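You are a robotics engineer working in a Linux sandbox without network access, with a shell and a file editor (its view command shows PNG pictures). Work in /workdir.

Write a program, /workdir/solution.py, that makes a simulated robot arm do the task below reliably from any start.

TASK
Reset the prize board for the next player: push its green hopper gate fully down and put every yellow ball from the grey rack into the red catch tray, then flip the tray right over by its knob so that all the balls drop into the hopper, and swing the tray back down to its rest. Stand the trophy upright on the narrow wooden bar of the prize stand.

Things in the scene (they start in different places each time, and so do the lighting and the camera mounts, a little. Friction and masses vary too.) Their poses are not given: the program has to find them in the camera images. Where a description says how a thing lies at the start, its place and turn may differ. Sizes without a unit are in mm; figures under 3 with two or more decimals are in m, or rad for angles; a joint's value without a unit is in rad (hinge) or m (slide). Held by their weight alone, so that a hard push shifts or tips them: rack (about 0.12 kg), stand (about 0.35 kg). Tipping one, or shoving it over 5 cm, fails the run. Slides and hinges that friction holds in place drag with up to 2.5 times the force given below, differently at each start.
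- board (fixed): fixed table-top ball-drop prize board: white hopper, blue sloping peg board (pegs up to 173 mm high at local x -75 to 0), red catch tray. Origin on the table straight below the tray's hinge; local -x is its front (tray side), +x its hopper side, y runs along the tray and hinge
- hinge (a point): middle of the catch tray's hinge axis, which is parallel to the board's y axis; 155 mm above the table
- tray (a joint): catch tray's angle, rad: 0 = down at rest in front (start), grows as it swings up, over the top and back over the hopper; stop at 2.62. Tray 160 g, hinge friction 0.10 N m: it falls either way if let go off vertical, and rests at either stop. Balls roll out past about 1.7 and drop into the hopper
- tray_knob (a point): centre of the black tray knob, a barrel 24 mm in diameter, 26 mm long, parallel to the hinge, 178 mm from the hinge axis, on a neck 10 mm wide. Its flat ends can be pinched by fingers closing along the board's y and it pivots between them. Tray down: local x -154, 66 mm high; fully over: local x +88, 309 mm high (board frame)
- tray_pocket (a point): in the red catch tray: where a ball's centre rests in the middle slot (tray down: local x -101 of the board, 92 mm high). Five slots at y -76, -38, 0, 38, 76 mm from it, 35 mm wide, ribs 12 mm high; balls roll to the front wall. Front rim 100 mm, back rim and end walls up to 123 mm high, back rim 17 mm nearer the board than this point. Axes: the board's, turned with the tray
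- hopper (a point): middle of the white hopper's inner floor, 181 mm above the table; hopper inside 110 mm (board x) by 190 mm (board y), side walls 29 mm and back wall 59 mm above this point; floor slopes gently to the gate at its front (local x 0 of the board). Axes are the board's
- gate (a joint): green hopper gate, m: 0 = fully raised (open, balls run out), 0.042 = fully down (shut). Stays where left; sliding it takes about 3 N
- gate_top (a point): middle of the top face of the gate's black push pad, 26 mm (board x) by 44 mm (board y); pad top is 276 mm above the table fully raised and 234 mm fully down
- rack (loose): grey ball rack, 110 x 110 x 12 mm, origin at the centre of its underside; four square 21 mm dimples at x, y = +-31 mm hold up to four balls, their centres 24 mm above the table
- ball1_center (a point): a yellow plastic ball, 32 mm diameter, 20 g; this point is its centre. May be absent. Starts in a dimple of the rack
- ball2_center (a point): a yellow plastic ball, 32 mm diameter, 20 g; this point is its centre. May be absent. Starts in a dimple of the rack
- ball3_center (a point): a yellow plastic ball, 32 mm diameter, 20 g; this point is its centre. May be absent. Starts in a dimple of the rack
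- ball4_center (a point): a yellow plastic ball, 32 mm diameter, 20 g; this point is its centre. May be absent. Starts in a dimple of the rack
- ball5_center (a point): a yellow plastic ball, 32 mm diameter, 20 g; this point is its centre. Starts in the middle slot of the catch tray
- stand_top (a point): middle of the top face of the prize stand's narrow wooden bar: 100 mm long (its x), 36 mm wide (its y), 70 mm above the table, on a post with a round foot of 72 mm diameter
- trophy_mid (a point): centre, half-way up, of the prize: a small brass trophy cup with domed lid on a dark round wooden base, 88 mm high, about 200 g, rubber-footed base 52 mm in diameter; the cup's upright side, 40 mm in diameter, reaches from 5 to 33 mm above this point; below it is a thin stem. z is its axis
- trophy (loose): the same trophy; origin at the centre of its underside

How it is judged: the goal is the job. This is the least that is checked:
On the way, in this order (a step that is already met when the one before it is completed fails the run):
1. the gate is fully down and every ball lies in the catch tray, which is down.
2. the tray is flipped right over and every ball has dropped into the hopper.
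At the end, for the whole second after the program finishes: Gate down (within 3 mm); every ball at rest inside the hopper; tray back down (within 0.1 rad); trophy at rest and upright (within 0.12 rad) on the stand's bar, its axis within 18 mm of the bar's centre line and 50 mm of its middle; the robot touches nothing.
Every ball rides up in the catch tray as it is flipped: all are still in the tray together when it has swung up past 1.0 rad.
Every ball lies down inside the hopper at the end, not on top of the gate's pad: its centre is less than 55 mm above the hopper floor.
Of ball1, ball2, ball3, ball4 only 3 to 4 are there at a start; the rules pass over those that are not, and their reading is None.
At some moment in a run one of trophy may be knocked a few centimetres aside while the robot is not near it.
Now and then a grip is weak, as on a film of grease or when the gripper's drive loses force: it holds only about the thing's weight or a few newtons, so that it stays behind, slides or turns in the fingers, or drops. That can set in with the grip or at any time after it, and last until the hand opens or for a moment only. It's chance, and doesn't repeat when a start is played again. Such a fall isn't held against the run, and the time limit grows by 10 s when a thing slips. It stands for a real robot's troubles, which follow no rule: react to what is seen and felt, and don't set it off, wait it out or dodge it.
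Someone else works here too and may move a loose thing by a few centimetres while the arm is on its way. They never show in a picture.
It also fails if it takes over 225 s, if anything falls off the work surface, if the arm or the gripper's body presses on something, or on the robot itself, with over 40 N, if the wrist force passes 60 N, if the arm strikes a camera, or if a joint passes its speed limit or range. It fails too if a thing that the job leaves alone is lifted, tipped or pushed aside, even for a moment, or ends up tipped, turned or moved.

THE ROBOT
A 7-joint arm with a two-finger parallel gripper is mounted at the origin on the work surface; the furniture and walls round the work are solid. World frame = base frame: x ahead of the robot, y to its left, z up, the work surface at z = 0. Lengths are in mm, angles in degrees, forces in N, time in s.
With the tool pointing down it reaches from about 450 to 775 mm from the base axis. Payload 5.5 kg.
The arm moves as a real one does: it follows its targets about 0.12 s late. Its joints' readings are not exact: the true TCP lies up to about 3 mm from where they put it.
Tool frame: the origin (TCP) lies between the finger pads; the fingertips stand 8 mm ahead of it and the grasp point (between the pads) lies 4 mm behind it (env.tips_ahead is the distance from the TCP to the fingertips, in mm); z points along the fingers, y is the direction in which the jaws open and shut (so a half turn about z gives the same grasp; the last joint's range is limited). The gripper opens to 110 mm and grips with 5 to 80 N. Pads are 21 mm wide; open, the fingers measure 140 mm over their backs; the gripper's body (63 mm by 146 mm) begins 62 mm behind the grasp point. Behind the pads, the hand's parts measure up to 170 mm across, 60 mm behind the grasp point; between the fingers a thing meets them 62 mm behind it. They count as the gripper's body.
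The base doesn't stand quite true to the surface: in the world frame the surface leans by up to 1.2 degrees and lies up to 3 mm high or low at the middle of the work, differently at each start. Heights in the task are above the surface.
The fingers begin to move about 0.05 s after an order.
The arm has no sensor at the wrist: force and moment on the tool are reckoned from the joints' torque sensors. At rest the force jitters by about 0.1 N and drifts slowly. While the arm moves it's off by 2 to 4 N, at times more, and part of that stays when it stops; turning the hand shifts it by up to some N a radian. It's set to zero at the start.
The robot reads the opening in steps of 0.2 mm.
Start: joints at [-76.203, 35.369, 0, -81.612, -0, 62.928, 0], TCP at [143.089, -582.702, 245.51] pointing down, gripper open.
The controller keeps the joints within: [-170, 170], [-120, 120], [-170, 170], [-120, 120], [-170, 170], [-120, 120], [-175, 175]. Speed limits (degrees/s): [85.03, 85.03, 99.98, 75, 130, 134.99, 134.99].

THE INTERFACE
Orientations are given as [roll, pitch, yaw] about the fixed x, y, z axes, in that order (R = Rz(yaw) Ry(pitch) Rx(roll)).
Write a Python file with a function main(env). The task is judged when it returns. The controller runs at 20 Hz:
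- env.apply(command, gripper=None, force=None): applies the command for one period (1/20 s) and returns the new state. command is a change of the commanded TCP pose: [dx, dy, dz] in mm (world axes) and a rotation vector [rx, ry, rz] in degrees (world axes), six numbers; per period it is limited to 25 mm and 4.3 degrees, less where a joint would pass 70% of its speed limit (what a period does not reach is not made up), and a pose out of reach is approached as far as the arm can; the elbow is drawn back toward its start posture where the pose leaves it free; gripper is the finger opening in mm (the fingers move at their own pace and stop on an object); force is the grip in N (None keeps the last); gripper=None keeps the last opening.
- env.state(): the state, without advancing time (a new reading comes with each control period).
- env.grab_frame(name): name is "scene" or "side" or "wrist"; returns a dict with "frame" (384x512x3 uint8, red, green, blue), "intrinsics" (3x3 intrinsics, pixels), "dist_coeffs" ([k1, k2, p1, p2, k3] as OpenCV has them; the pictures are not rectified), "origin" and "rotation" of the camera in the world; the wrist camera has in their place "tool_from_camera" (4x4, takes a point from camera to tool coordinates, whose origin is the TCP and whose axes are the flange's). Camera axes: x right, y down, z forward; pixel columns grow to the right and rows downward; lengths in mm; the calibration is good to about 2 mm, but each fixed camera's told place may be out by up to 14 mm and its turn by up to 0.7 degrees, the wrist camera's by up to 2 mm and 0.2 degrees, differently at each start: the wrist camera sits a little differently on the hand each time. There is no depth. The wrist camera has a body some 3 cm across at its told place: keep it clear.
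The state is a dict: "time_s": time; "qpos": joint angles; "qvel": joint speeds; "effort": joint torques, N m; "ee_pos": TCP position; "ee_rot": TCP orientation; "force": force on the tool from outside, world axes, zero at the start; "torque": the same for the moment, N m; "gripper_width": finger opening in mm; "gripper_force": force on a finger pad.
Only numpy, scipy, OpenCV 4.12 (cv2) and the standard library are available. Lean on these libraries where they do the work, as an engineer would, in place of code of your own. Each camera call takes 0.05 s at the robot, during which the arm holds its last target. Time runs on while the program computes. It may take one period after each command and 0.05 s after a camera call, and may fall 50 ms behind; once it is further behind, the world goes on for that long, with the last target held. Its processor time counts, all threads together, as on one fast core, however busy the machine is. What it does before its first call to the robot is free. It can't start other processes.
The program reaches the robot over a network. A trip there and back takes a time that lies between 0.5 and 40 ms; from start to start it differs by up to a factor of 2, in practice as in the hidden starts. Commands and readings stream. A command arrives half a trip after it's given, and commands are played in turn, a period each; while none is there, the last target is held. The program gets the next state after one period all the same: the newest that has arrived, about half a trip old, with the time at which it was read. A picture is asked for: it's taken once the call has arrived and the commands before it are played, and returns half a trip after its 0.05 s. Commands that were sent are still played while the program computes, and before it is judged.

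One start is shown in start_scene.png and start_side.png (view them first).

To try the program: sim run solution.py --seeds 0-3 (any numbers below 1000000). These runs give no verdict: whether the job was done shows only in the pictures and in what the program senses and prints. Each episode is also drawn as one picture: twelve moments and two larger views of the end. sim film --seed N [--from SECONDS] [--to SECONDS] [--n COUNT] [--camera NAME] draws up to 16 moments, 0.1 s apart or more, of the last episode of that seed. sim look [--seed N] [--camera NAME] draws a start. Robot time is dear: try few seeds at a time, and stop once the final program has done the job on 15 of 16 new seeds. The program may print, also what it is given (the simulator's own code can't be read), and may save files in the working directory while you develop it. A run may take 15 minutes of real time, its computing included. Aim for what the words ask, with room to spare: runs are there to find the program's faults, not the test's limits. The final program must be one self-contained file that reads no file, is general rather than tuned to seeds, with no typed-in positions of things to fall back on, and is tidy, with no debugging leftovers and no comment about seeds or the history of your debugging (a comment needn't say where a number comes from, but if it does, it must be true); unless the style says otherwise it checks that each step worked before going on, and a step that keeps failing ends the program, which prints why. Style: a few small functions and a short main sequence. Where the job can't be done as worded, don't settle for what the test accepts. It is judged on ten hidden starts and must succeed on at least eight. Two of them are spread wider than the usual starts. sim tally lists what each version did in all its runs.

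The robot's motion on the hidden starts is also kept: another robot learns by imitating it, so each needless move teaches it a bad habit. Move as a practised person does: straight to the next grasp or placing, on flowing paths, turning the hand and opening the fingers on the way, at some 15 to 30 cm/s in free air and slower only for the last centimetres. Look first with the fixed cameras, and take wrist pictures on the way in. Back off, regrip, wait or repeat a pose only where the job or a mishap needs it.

View /workdir/start_scene.png

View /workdir/start_side.png

```bash
cd /workdir; ls -la; sim --help; sim run --help; sim look --help; sim film --help; nproc; python3 -V; python3 -c "import scipy,cv2,numpy;print(scipy.__version__,cv2.__version__,numpy.__version__)"; pip list 2>/dev/null
```

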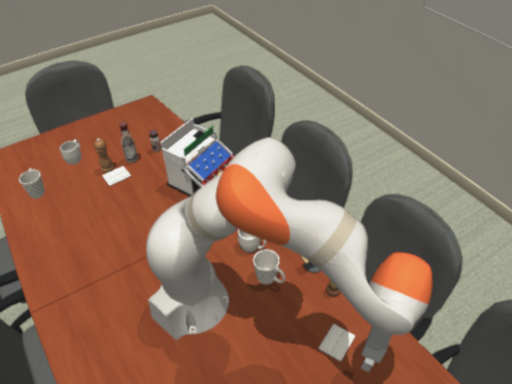

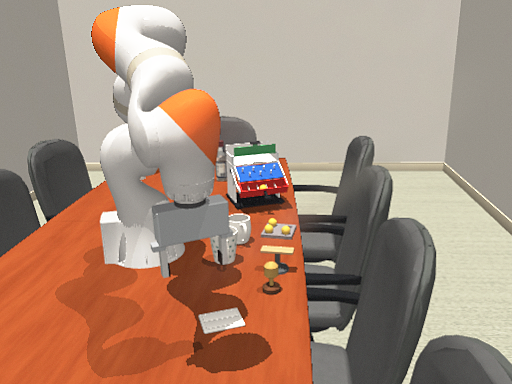

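```text
total 520
drwxr-xr-x  3 agent agent   4096 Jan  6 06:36 .
drwxr-xr-x 23 root  root    4096 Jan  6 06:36 ..
drwxr-xr-x  2 agent agent   4096 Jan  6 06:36 pics
-rw-r--r--  1 agent agent 224947 Jan  1  1970 start_scene.png
-rw-r--r--  1 agent agent 293504 Jan  1  1970 start_side.png
usage: sim [-h] {run,look,film,tally} ...

positional arguments:
  {run,look,film,tally}

options:
  -h, --help            show this help message and exit
usage: sim run [-h] [--seeds SEEDS] [--film] program

positional arguments:
  program

options:
  -h, --help     show this help message and exit
  --seeds SEEDS
  --film
usage: sim look [-h] [--seed SEED] [--camera CAMERA]

options:
  -h, --help       show this help message and exit
  --seed SEED
  --camera CAMERA
usage: sim film [-h] [--seed SEED] [--from START] [--to STOP] [--n N]
                [--camera CAMERA]

options:
  -h, --help       show this help message and exit
  --seed SEED
  --from START
  --to STOP
  --n N
  --camera CAMERA
4
Python 3.13.15
1.16.1 4.12.0 2.3.5
```

```bash
cd /workdir; for s in 0 1 2 3 4 5; do sim look --seed $s; done; sim look --seed 0 --camera wrist; ls -la pics; sim tally
```

```text
picture: /workdir/pics/look_1.png
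picture: /workdir/pics/look_2.png
picture: /workdir/pics/look_3.png
picture: /workdir/pics/look_4.png
picture: /workdir/pics/look_5.png
picture: /workdir/pics/look_6.png
picture: /workdir/pics/look_7.png
total 1592
drwxr-xr-x 2 agent agent   4096 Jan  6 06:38 .
drwxr-xr-x 3 agent agent   4096 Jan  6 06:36 ..
-rw-r--r-- 1 agent agent 212370 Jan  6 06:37 look_1.png
-rw-r--r-- 1 agent agent 216134 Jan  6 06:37 look_2.png
-rw-r--r-- 1 agent agent 219427 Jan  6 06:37 look_3.png
-rw-r--r-- 1 agent agent 216587 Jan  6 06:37 look_4.png
-rw-r--r-- 1 agent agent 218803 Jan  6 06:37 look_5.png
-rw-r--r-- 1 agent agent 221760 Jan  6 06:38 look_6.png
-rw-r--r-- 1 agent agent 305850 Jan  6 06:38 look_7.png
no runs yet
```

```bash
cd /workdir; for s in 0 1 2 3 4 5 6 7 8; do sim look --seed $s --camera side; done; python3 -c "
import cv2,numpy as np
im=[cv2.imread(f'pics/look_{i}.png') for i in range(1,17)]
print([i.shape for i in im])
cv2.imwrite('a.png',np.vstack([np.hstack(im[0:3]),np.hstack(im[3:6])]))
cv2.imwrite('b.png',np.vstack([np.hstack(im[7:10]),np.hstack(im[10:13]),np.hstack(im[13:16])]))
"
```

View /workdir/a.png

View /workdir/b.png

View /workdir/pics/look_7.png

```text
picture: /workdir/pics/look_8.png
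picture: /workdir/pics/look_9.png
picture: /workdir/pics/look_10.png
picture: /workdir/pics/look_11.png
picture: /workdir/pics/look_12.png
picture: /workdir/pics/look_13.png
picture: /workdir/pics/look_14.png
picture: /workdir/pics/look_15.png
picture: /workdir/pics/look_16.png
[(384, 512, 3), (384, 512, 3), (384, 512, 3), (384, 512, 3), (384, 512, 3), (384, 512, 3), (384, 512, 3), (384, 512, 3), (384, 512, 3), (384, 512, 3), (384, 512, 3), (384, 512, 3), (384, 512, 3), (384, 512, 3), (384, 512, 3), (384, 512, 3)]
```

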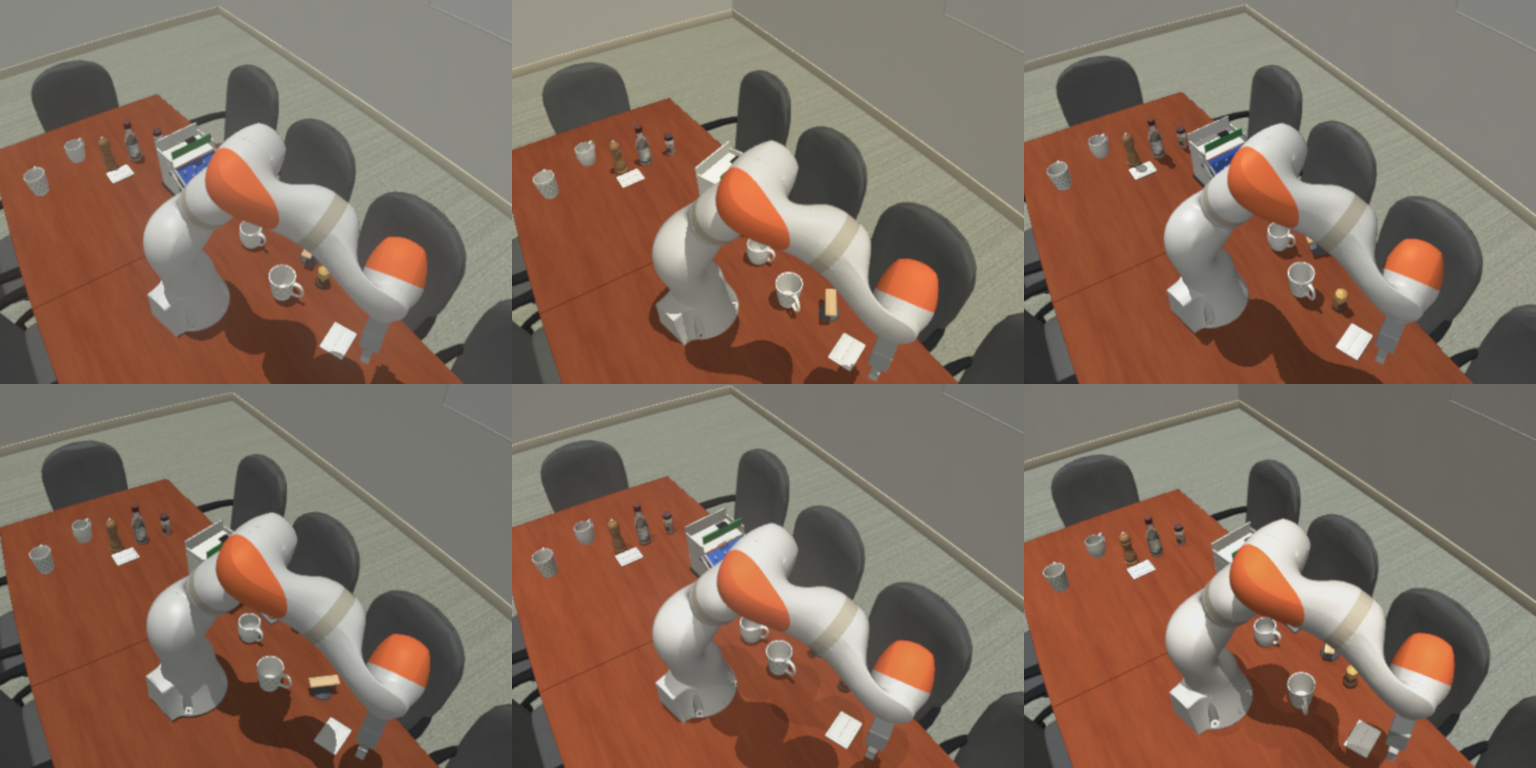

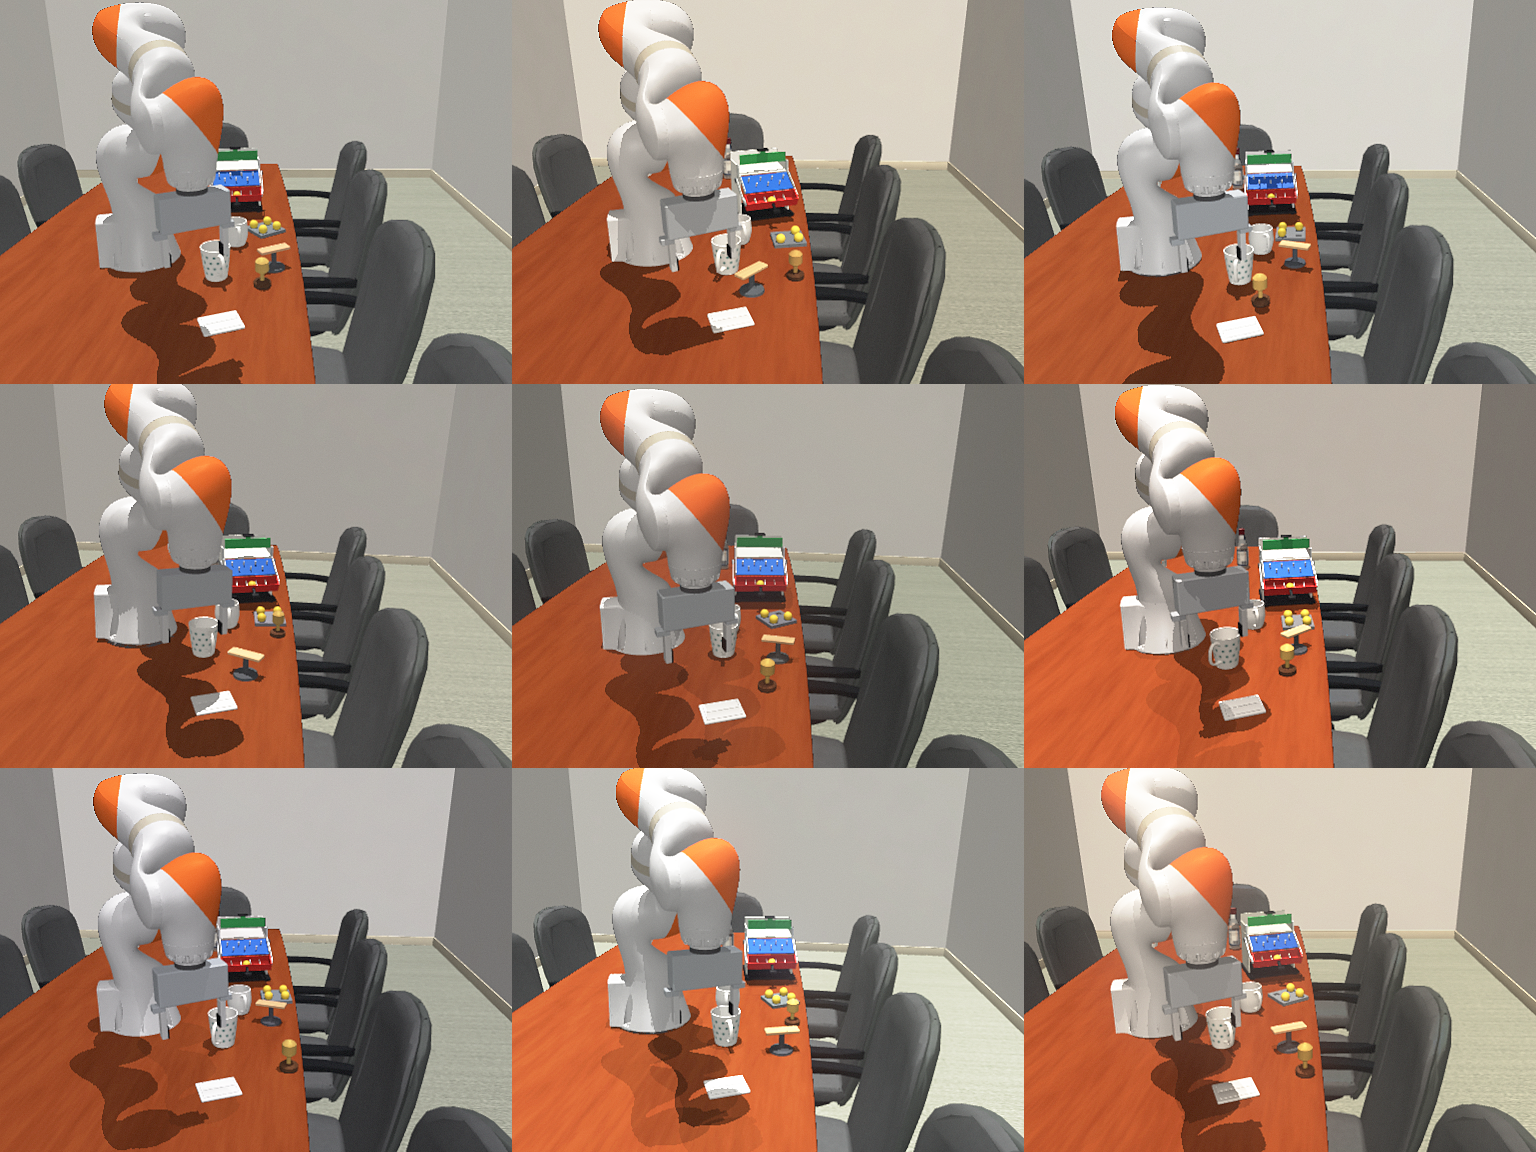

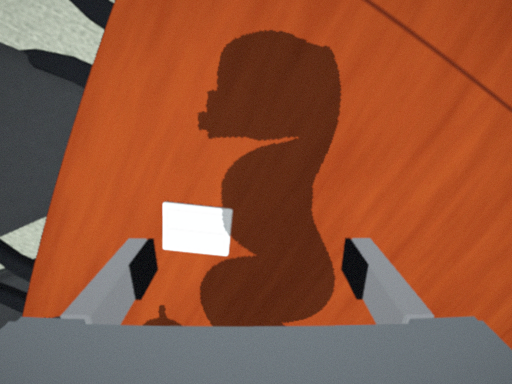

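```bash
cd /workdir; mkdir -p dev data; cat > dev/p0.py <<'E'
import numpy as np, pickle, time, os
def main(env):
    np.set_printoptions(precision=4,suppress=True)
    print(env.state(), env.tips_ahead, [a for a in dir(env) if a[0]!='_'])
    d={}
    for n in ('scene','side','wrist'):
        f=env.grab_frame(n); d[n]=f
        print(n,{k:v for k,v in f.items() if k!='frame'})
    print(env.state())
    pickle.dump(d,open('/workdir/data/p0.pkl','wb'))
E
sim run dev/p0.py --seeds 0; ls data
```

```text
seed 0: ran (1.47 s)
  peaks (forces smoothed over 0.04 s; joint_speed as a share of its limit): {'wrist_N': 0.03, 'joint_speed': 0.0}
  printed:
    {'time_s': 0.0, 'qpos': array([-76.2037,  35.3685,   0.0006, -81.612 ,   0.    ,  62.9272,
             0.0005]), 'qvel': array([-0.0511, -0.0219, -0.0146,  0.0171,  0.0063,  0.1043,  0.0146]), 'effort': array([ -0.1394, -59.8556,  -0.5522,  24.8479,  -0.6497,  -0.0223,
             0.0234]), 'ee_pos': array([ 143.0922, -582.706 ,  245.5127]), 'ee_rot': array([179.9997,   0.0923, 103.7962]), 'force': array([0., 0., 0.]), 'torque': array([-0.0029, -0.0019, -0.0044]), 'gripper_force': 0.0, 'gripper_width': 110.594} 8.0 ['Unreachable', 'apply', 'grab_frame', 'state', 'tips_ahead']
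    scene {'intrinsics': array([[448.2201,   0.    , 258.6276],
           [  0.    , 448.2201, 197.1889],
           [  0.    ,   0.    ,   1.    ]]), 'dist_coeffs': array([-0.1052,  0.    ,  0.    ,  0.    ,  0.    ]), 'origin': array([-451.7583, -763.9854, 1331.3732]), 'rotation': array([-134.7199,    2.2468,  -48.2082])}
    side {'intrinsics': array([[464.2367,   0.    , 256.1349],
           [  0.    , 464.2367, 191.1487],
           [  0.    ,   0.    ,   1.    ]]), 'dist_coeffs': array([-0.0089,  0.    ,  0.    ,  0.    ,  0.    ]), 'origin': array([  100.6857, -1478.962 ,   639.3036]), 'rotation': array([-106.4881,    1.7775,  -11.4112])}
    wrist {'intrinsics': array([[269.5335,   0.    , 253.9128],
           [  0.    , 269.5335, 192.1708],
           [  0.    ,   0.    ,   1.    ]]), 'dist_coeffs': array([-0.0496,  0.    ,  0.    ,  0.    ,  0.    ]), 'tool_from_camera': array([[  -0.0004,    0.9457,    0.325 ,  -83.8926],
           [  -1.    ,   -0.0004,   -0.0002,   -4.1698],
           [  -0.    ,   -0.325 ,    0.9457, -128.641 ],
           [   0.    ,    0.    ,    0.    ,    1.    ]])}
    {'time_s': 0.175, 'qpos': array([-76.2031,  35.369 ,  -0.0002, -81.6119,   0.001 ,  62.9277,
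             0.0002]), 'qvel': array([-0.0146,  0.033 ,  0.0057, -0.0029, -0.0095,  0.0146,  0.0374]), 'effort': array([ -0.1369, -59.8621,  -0.5594,  24.834 ,  -0.6644,  -0.0354,
             0.0333]), 'ee_pos': array([ 143.094 , -582.7028,  245.5082]), 'ee_rot': array([179.9992,   0.0914, 103.796 ]), 'force': array([0.0224, 0.0614, 0.0323]), 'torque': array([ 0.0061, -0.0024,  0.0006]), 'gripper_force': 0.0, 'gripper_width': 110.594}
1 run
p0.pkl
```

```bash
cd /workdir; cat > dev/c.py <<'E'
import numpy as np, pickle, cv2
from scipy.spatial.transform import Rotation as Rot
np.set_printoptions(precision=2,suppress=True)
def ray(f,uv):
    p=cv2.undistortPoints(np.array(uv,float).reshape(-1,1,2),f['intrinsics'],f['dist_coeffs']).reshape(-1,2)
    return np.c_[p,np.ones(len(p))]@Rot.from_euler('xyz',f['rotation'],degrees=True).as_matrix().T
def hit(f,uv,z):
    d=ray(f,uv)[0]; return f['origin']+d*(z-f['origin'][2])/d[2]
E
python3 -c "
from dev.c import *
d=pickle.load(open('data/p0.pkl','rb'));f=d['side']
for n,uv,z in [('trophy',(262,285),10),('stand',(273,248),70),('ball',(266,225),24),('ball5',(237,195),92),('gate',(237,148),276),('mug',(215,275),0),('mug',(237,244),0),('edge',(315,383),0),('edge',(278,165),0),('card',(220,322),0)]:print(n,hit(f,uv,z))
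cv2.imwrite('a.png',cv2.resize(f['frame'][130:310,180:330,::-1],None,fx=6,fy=6,interpolation=cv2.INTER_CUBIC))
"
```

View /workdir/a.png

```text
trophy [ 332.73 -314.77   10.  ]
stand [ 392.61 -203.42   70.  ]
ball [440.59 114.94  24.  ]
ball5 [364.56 307.15  92.  ]
gate [380.01 353.67 276.  ]
mug [ 211.66 -197.84    0.  ]
mug [314.56  21.32   0.  ]
edge [ 353.11 -728.06    0.  ]
edge [ 742.43 1142.08    0.  ]
card [ 194.21 -458.77    0.  ]
```

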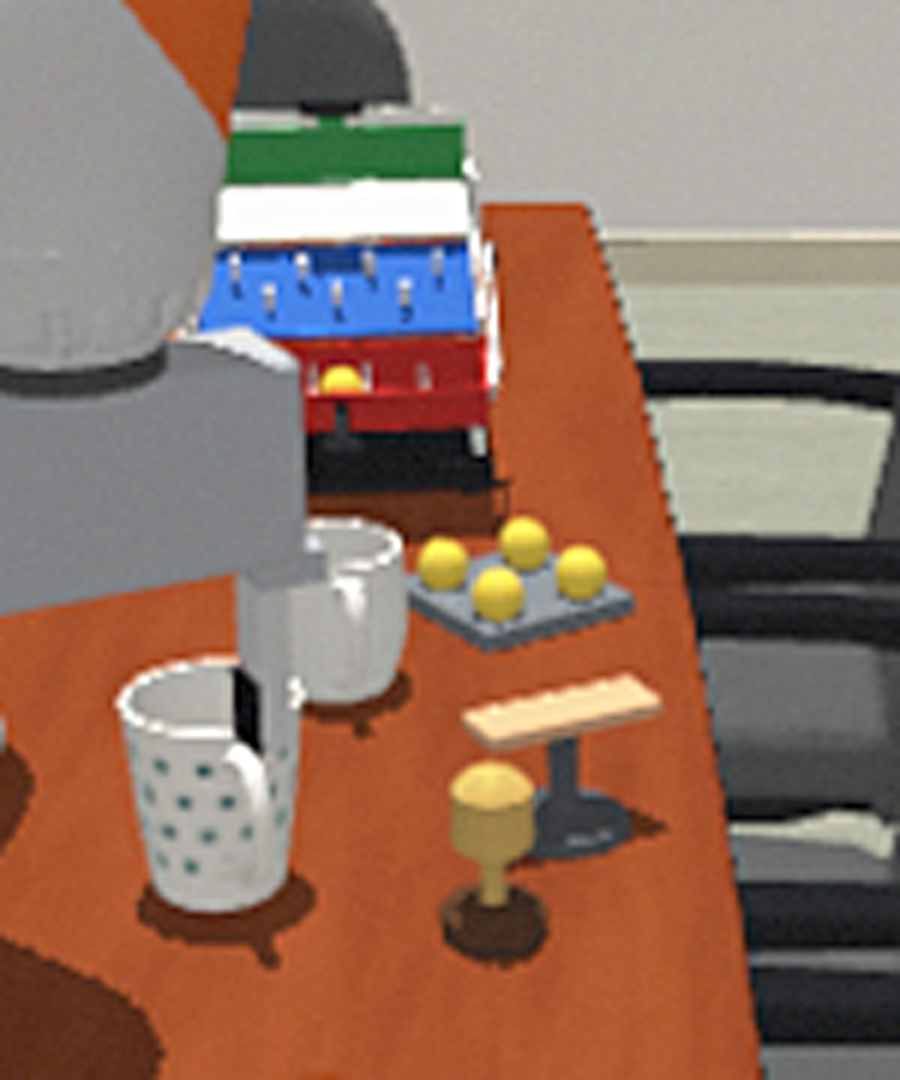

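```bash
cd /workdir; cat > dev/p1.py <<'E'
import numpy as np, pickle, time, os
from scipy.spatial.transform import Rotation as Rot
def main(env):
    s=env.state(); P=[s['ee_pos'].copy(),Rot.from_euler('xyz',s['ee_rot'],degrees=True)]
    log=[];fr=[]
    def grab(n,tag):
        a=env.state();f=env.grab_frame(n);b=env.state();f.update(name=n,before=a,after=b,tag=tag);fr.append(f);log.append((P[0].copy(),b))
    def go(p,yaw,pitch=0,T=1.5,every=0,g=None,still=True):
        p0,R0=P; R1=Rot.from_euler('xyz',[180,pitch,yaw],degrees=True); rv=(R1*R0.inv()).as_rotvec(); n=int(T*20)
        for i in range(1,n+1):
            u=i/n;u=u*u*(3-2*u); p_=p0+(np.array(p)-p0)*u; R_=Rot.from_rotvec(rv*u)*R0
            s=env.apply(np.r_[p_-P[0],(R_*P[1].inv()).as_rotvec(degrees=True)],gripper=g);P[:]=p_,R_;log.append((p_,s))
            if every and i%every==0: grab('wrist','move')
        if still:
            for i in range(8): log.append((P[0].copy(),env.apply(np.zeros(6))))
            grab('wrist','still'); print(np.round(env.state()['ee_pos']-P[0],2),np.round(env.state()['qpos']),np.round(env.state()['force'],1))
    grab('side','0');grab('scene','0')
    go([350,-330,220],95,T=2,every=10)
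    go([450,-150,250],90,T=1.5)
    go([460,100,200],85,T=1.8)
    grab('side','1');grab('scene','1')
    go([400,230,330],82,T=1.5,every=6)
    go([380,390,380],82,T=1.2,every=6,g=0)
    grab('side','2');grab('scene','2')
    go([400,520,380],82,T=1.2,every=6,g=48)
    go([480,400,360],130,T=1.5)
    go([330,380,360],130,T=1.2)
    go([370,290,330],82,T=1.2)
    go([365,260,200],82,T=1.2)
    go([355,230,150],82,-25,T=1.2)
    pickle.dump((fr,log),open('/workdir/data/p1.pkl','wb'))
E
sim run dev/p1.py --seeds 0; python3 -c "
from dev.c import *
fr,log=pickle.load(open('data/p1.pkl','rb'))
im=[]
for i,f in enumerate(fr):
    print(i,f['name'],f['tag'],f['before']['time_s'],f['after']['time_s'],f['after']['ee_pos'])
    if f['tag']!='move' and i>1: im.append(cv2.putText(f['frame'][...,::-1].copy(),str(i),(5,20),0,.7,(255,255,0),2))
im+=[im[0]*0]*(16-len(im))
cv2.imwrite('a.png',np.vstack([np.hstack(im[i:i+4]) for i in range(0,16,4)]))
"
```

View /workdir/a.png

```text
seed 0: ran (23.49 s, 0.07 s of it while the program computed)
  peaks (forces smoothed over 0.04 s; joint_speed as a share of its limit): {'wrist_N': 4.02, 'joint_speed': 0.48}
  printed:
    [ 0.    0.01 -0.  ] [ -45.   24.    2. -105.   -1.   51.   43.] [ 0.  -0.6 -1.6]
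    [ 0.    0.01 -0.  ] [ -22.   20.    4. -104.   -2.   55.   73.] [ 0.5 -0.9 -1. ]
    [-0.  0. -0.] [   7.   24.    6. -108.   -3.   48.  110.] [ 1.2  0.3 -1.2]
    [-0.  0. -0.] [  24.   13.    7. -101.   -2.   66.  129.] [ 1.  -2.  -0.9]
    [-0.    0.   -0.01] [ 41.  22.   7. -82.  -3.  76. 146.] [ 1.8 -1.1 -2.2]
    [-0.    0.01 -0.01] [ 50.  38.   4. -57.  -3.  85. 152.] [ 2.2 -1.5 -0.2]
    [-0.    0.01 -0.  ] [ 36.  34.   7. -67.  -4.  79.  92.] [-5.1  0.1  0.2]
    [-0.    0.01 -0.  ] [ 44.  17.   6. -91.  -2.  72. 101.] [-3.2  0.3 -1.4]
    [-0.    0.01  0.  ] [ 41.  14.  -4. -99.   1.  66. 135.] [ 2.  -0.7  0.5]
    [-0.    0.01  0.  ] [  38.   22.   -3. -111.    2.   47.  132.] [2.2 0.5 0.2]
    [38.31 16.81  7.12] [   7.   26.   15. -120.   34.   29.   88.] [2.  0.  2.4]
seed 0 drawn, picture: /workdir/pics/film_2_0.png
1 run
0 side 0 0.0 0.0583 [ 143.09 -582.7   245.52]
1 scene 0 0.0583 0.1167 [ 143.09 -582.7   245.51]
2 wrist move 0.6167 0.6833 [ 170.11 -549.86  242.19]
3 wrist move 1.1833 1.25 [ 238.97 -466.02  233.74]
4 wrist move 1.75 1.8167 [ 311.52 -377.28  224.78]
5 wrist move 2.3167 2.3833 [ 349.11 -331.09  220.11]
6 wrist still 2.7833 2.85 [ 350.   -329.99  220.  ]
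7 wrist still 4.75 4.8167 [ 450.   -149.99  250.  ]
8 wrist still 7.0167 7.0833 [460. 100. 200.]
9 side 1 7.0833 7.1417 [460.   100.01 200.  ]
10 scene 1 7.1417 7.2 [459.99 100.   200.  ]
11 wrist move 7.5 7.5667 [455.38 110.04 209.98]
12 wrist move 7.8667 7.9333 [441.8  139.78 239.71]
13 wrist move 8.2333 8.3 [424.29 177.87 277.77]
14 wrist move 8.6 8.6667 [408.58 211.79 311.7 ]
15 wrist move 8.9667 9.0333 [400.49 229.08 329.04]
16 wrist still 9.4333 9.5 [400. 230. 330.]
17 wrist move 9.8 9.8667 [397.76 248.55 335.82]
18 wrist move 10.1667 10.2333 [391.44 300.04 351.91]
19 wrist move 10.5333 10.6 [384.31 356.61 369.56]
20 wrist move 10.9 10.9667 [380.18 388.24 379.39]
21 wrist still 11.3667 11.4333 [380.   390.   379.99]
22 side 2 11.4333 11.4917 [380.   390.01 379.99]
23 scene 2 11.4917 11.55 [380.   390.01 380.  ]
24 wrist move 11.85 11.9167 [382.39 405.08 380.06]
25 wrist move 12.2167 12.2833 [388.85 446.91 380.08]
26 wrist move 12.5833 12.65 [395.88 492.86 380.02]
27 wrist move 12.95 13.0167 [399.72 518.53 379.91]
28 wrist still 13.4167 13.4833 [400.   520.01 379.99]
29 wrist still 15.3833 15.45 [480.   400.01 360.  ]
30 wrist still 17.05 17.1167 [330.   380.01 360.  ]
31 wrist still 18.7167 18.7833 [370.   290.01 330.  ]
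32 wrist still 20.3833 20.45 [365.   260.01 200.  ]
33 wrist still 22.05 22.1167 [393.31 246.81 157.12]
```

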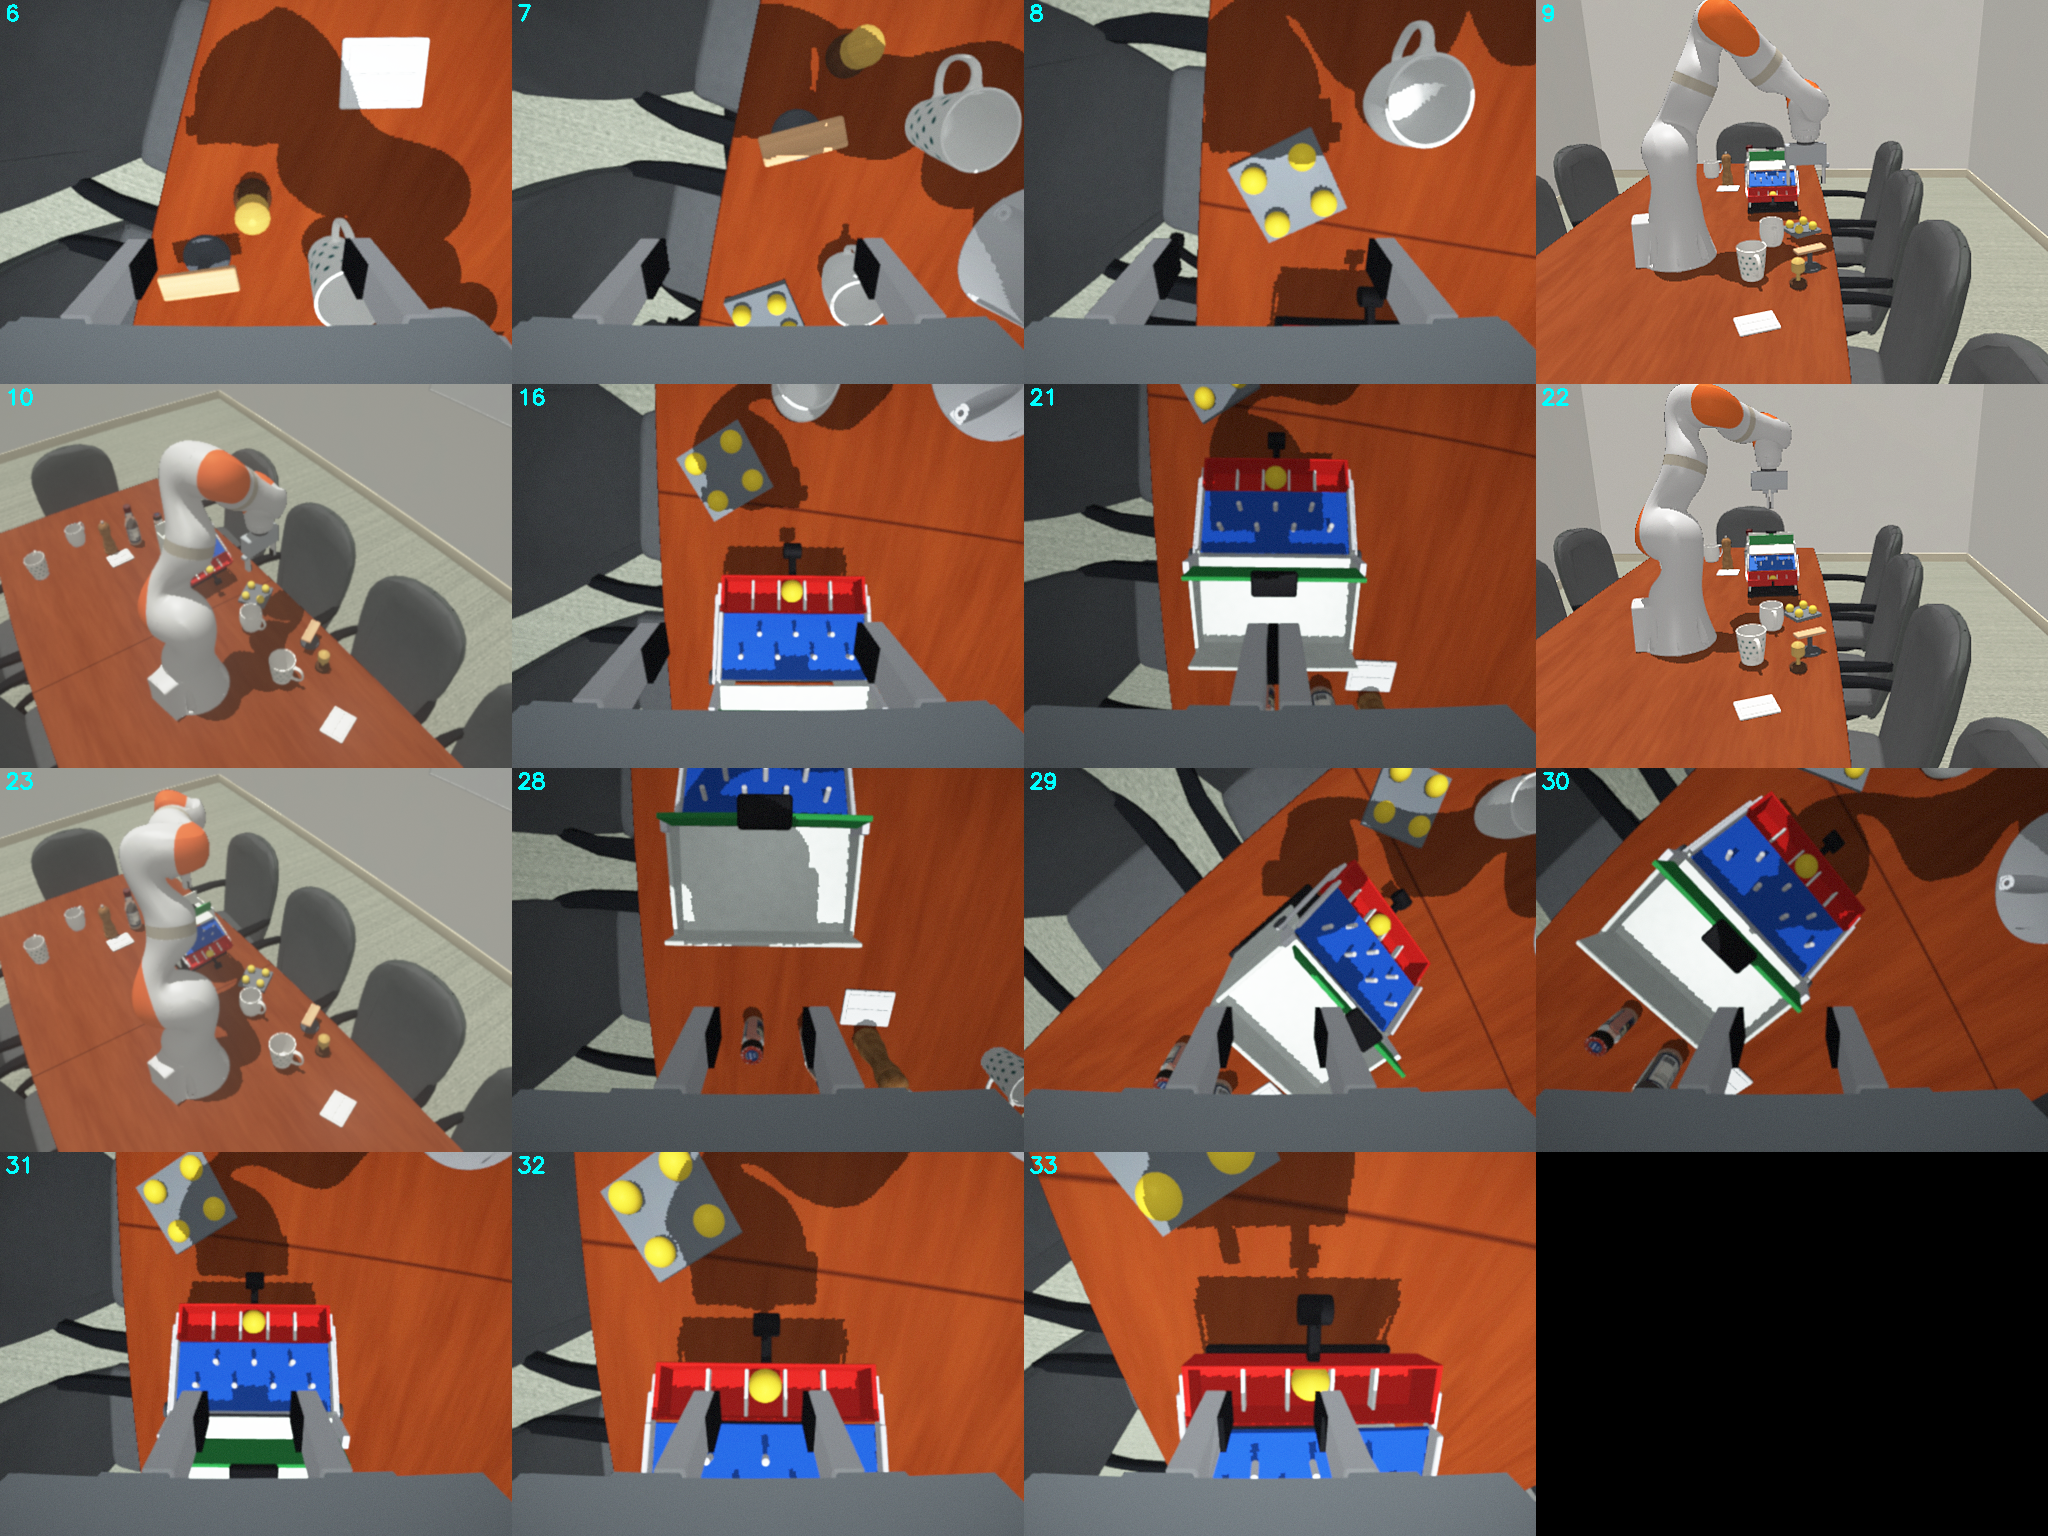

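```bash
cd /workdir; python3 -c "
from dev.c import *
fr,log=pickle.load(open('data/p1.pkl','rb'))
def c(i,x,y,w=256,h=256,s=4): return cv2.resize(fr[i]['frame'][y:y+h,x:x+w,::-1],None,fx=s,fy=s,interpolation=cv2.INTER_CUBIC)
cv2.imwrite('a.png',np.hstack([c(21,128,40),c(32,128,128)]))
cv2.imwrite('b.png',np.hstack([c(29,170,80),c(19,128,80)]))
"
```

View /workdir/a.png

View /workdir/b.png

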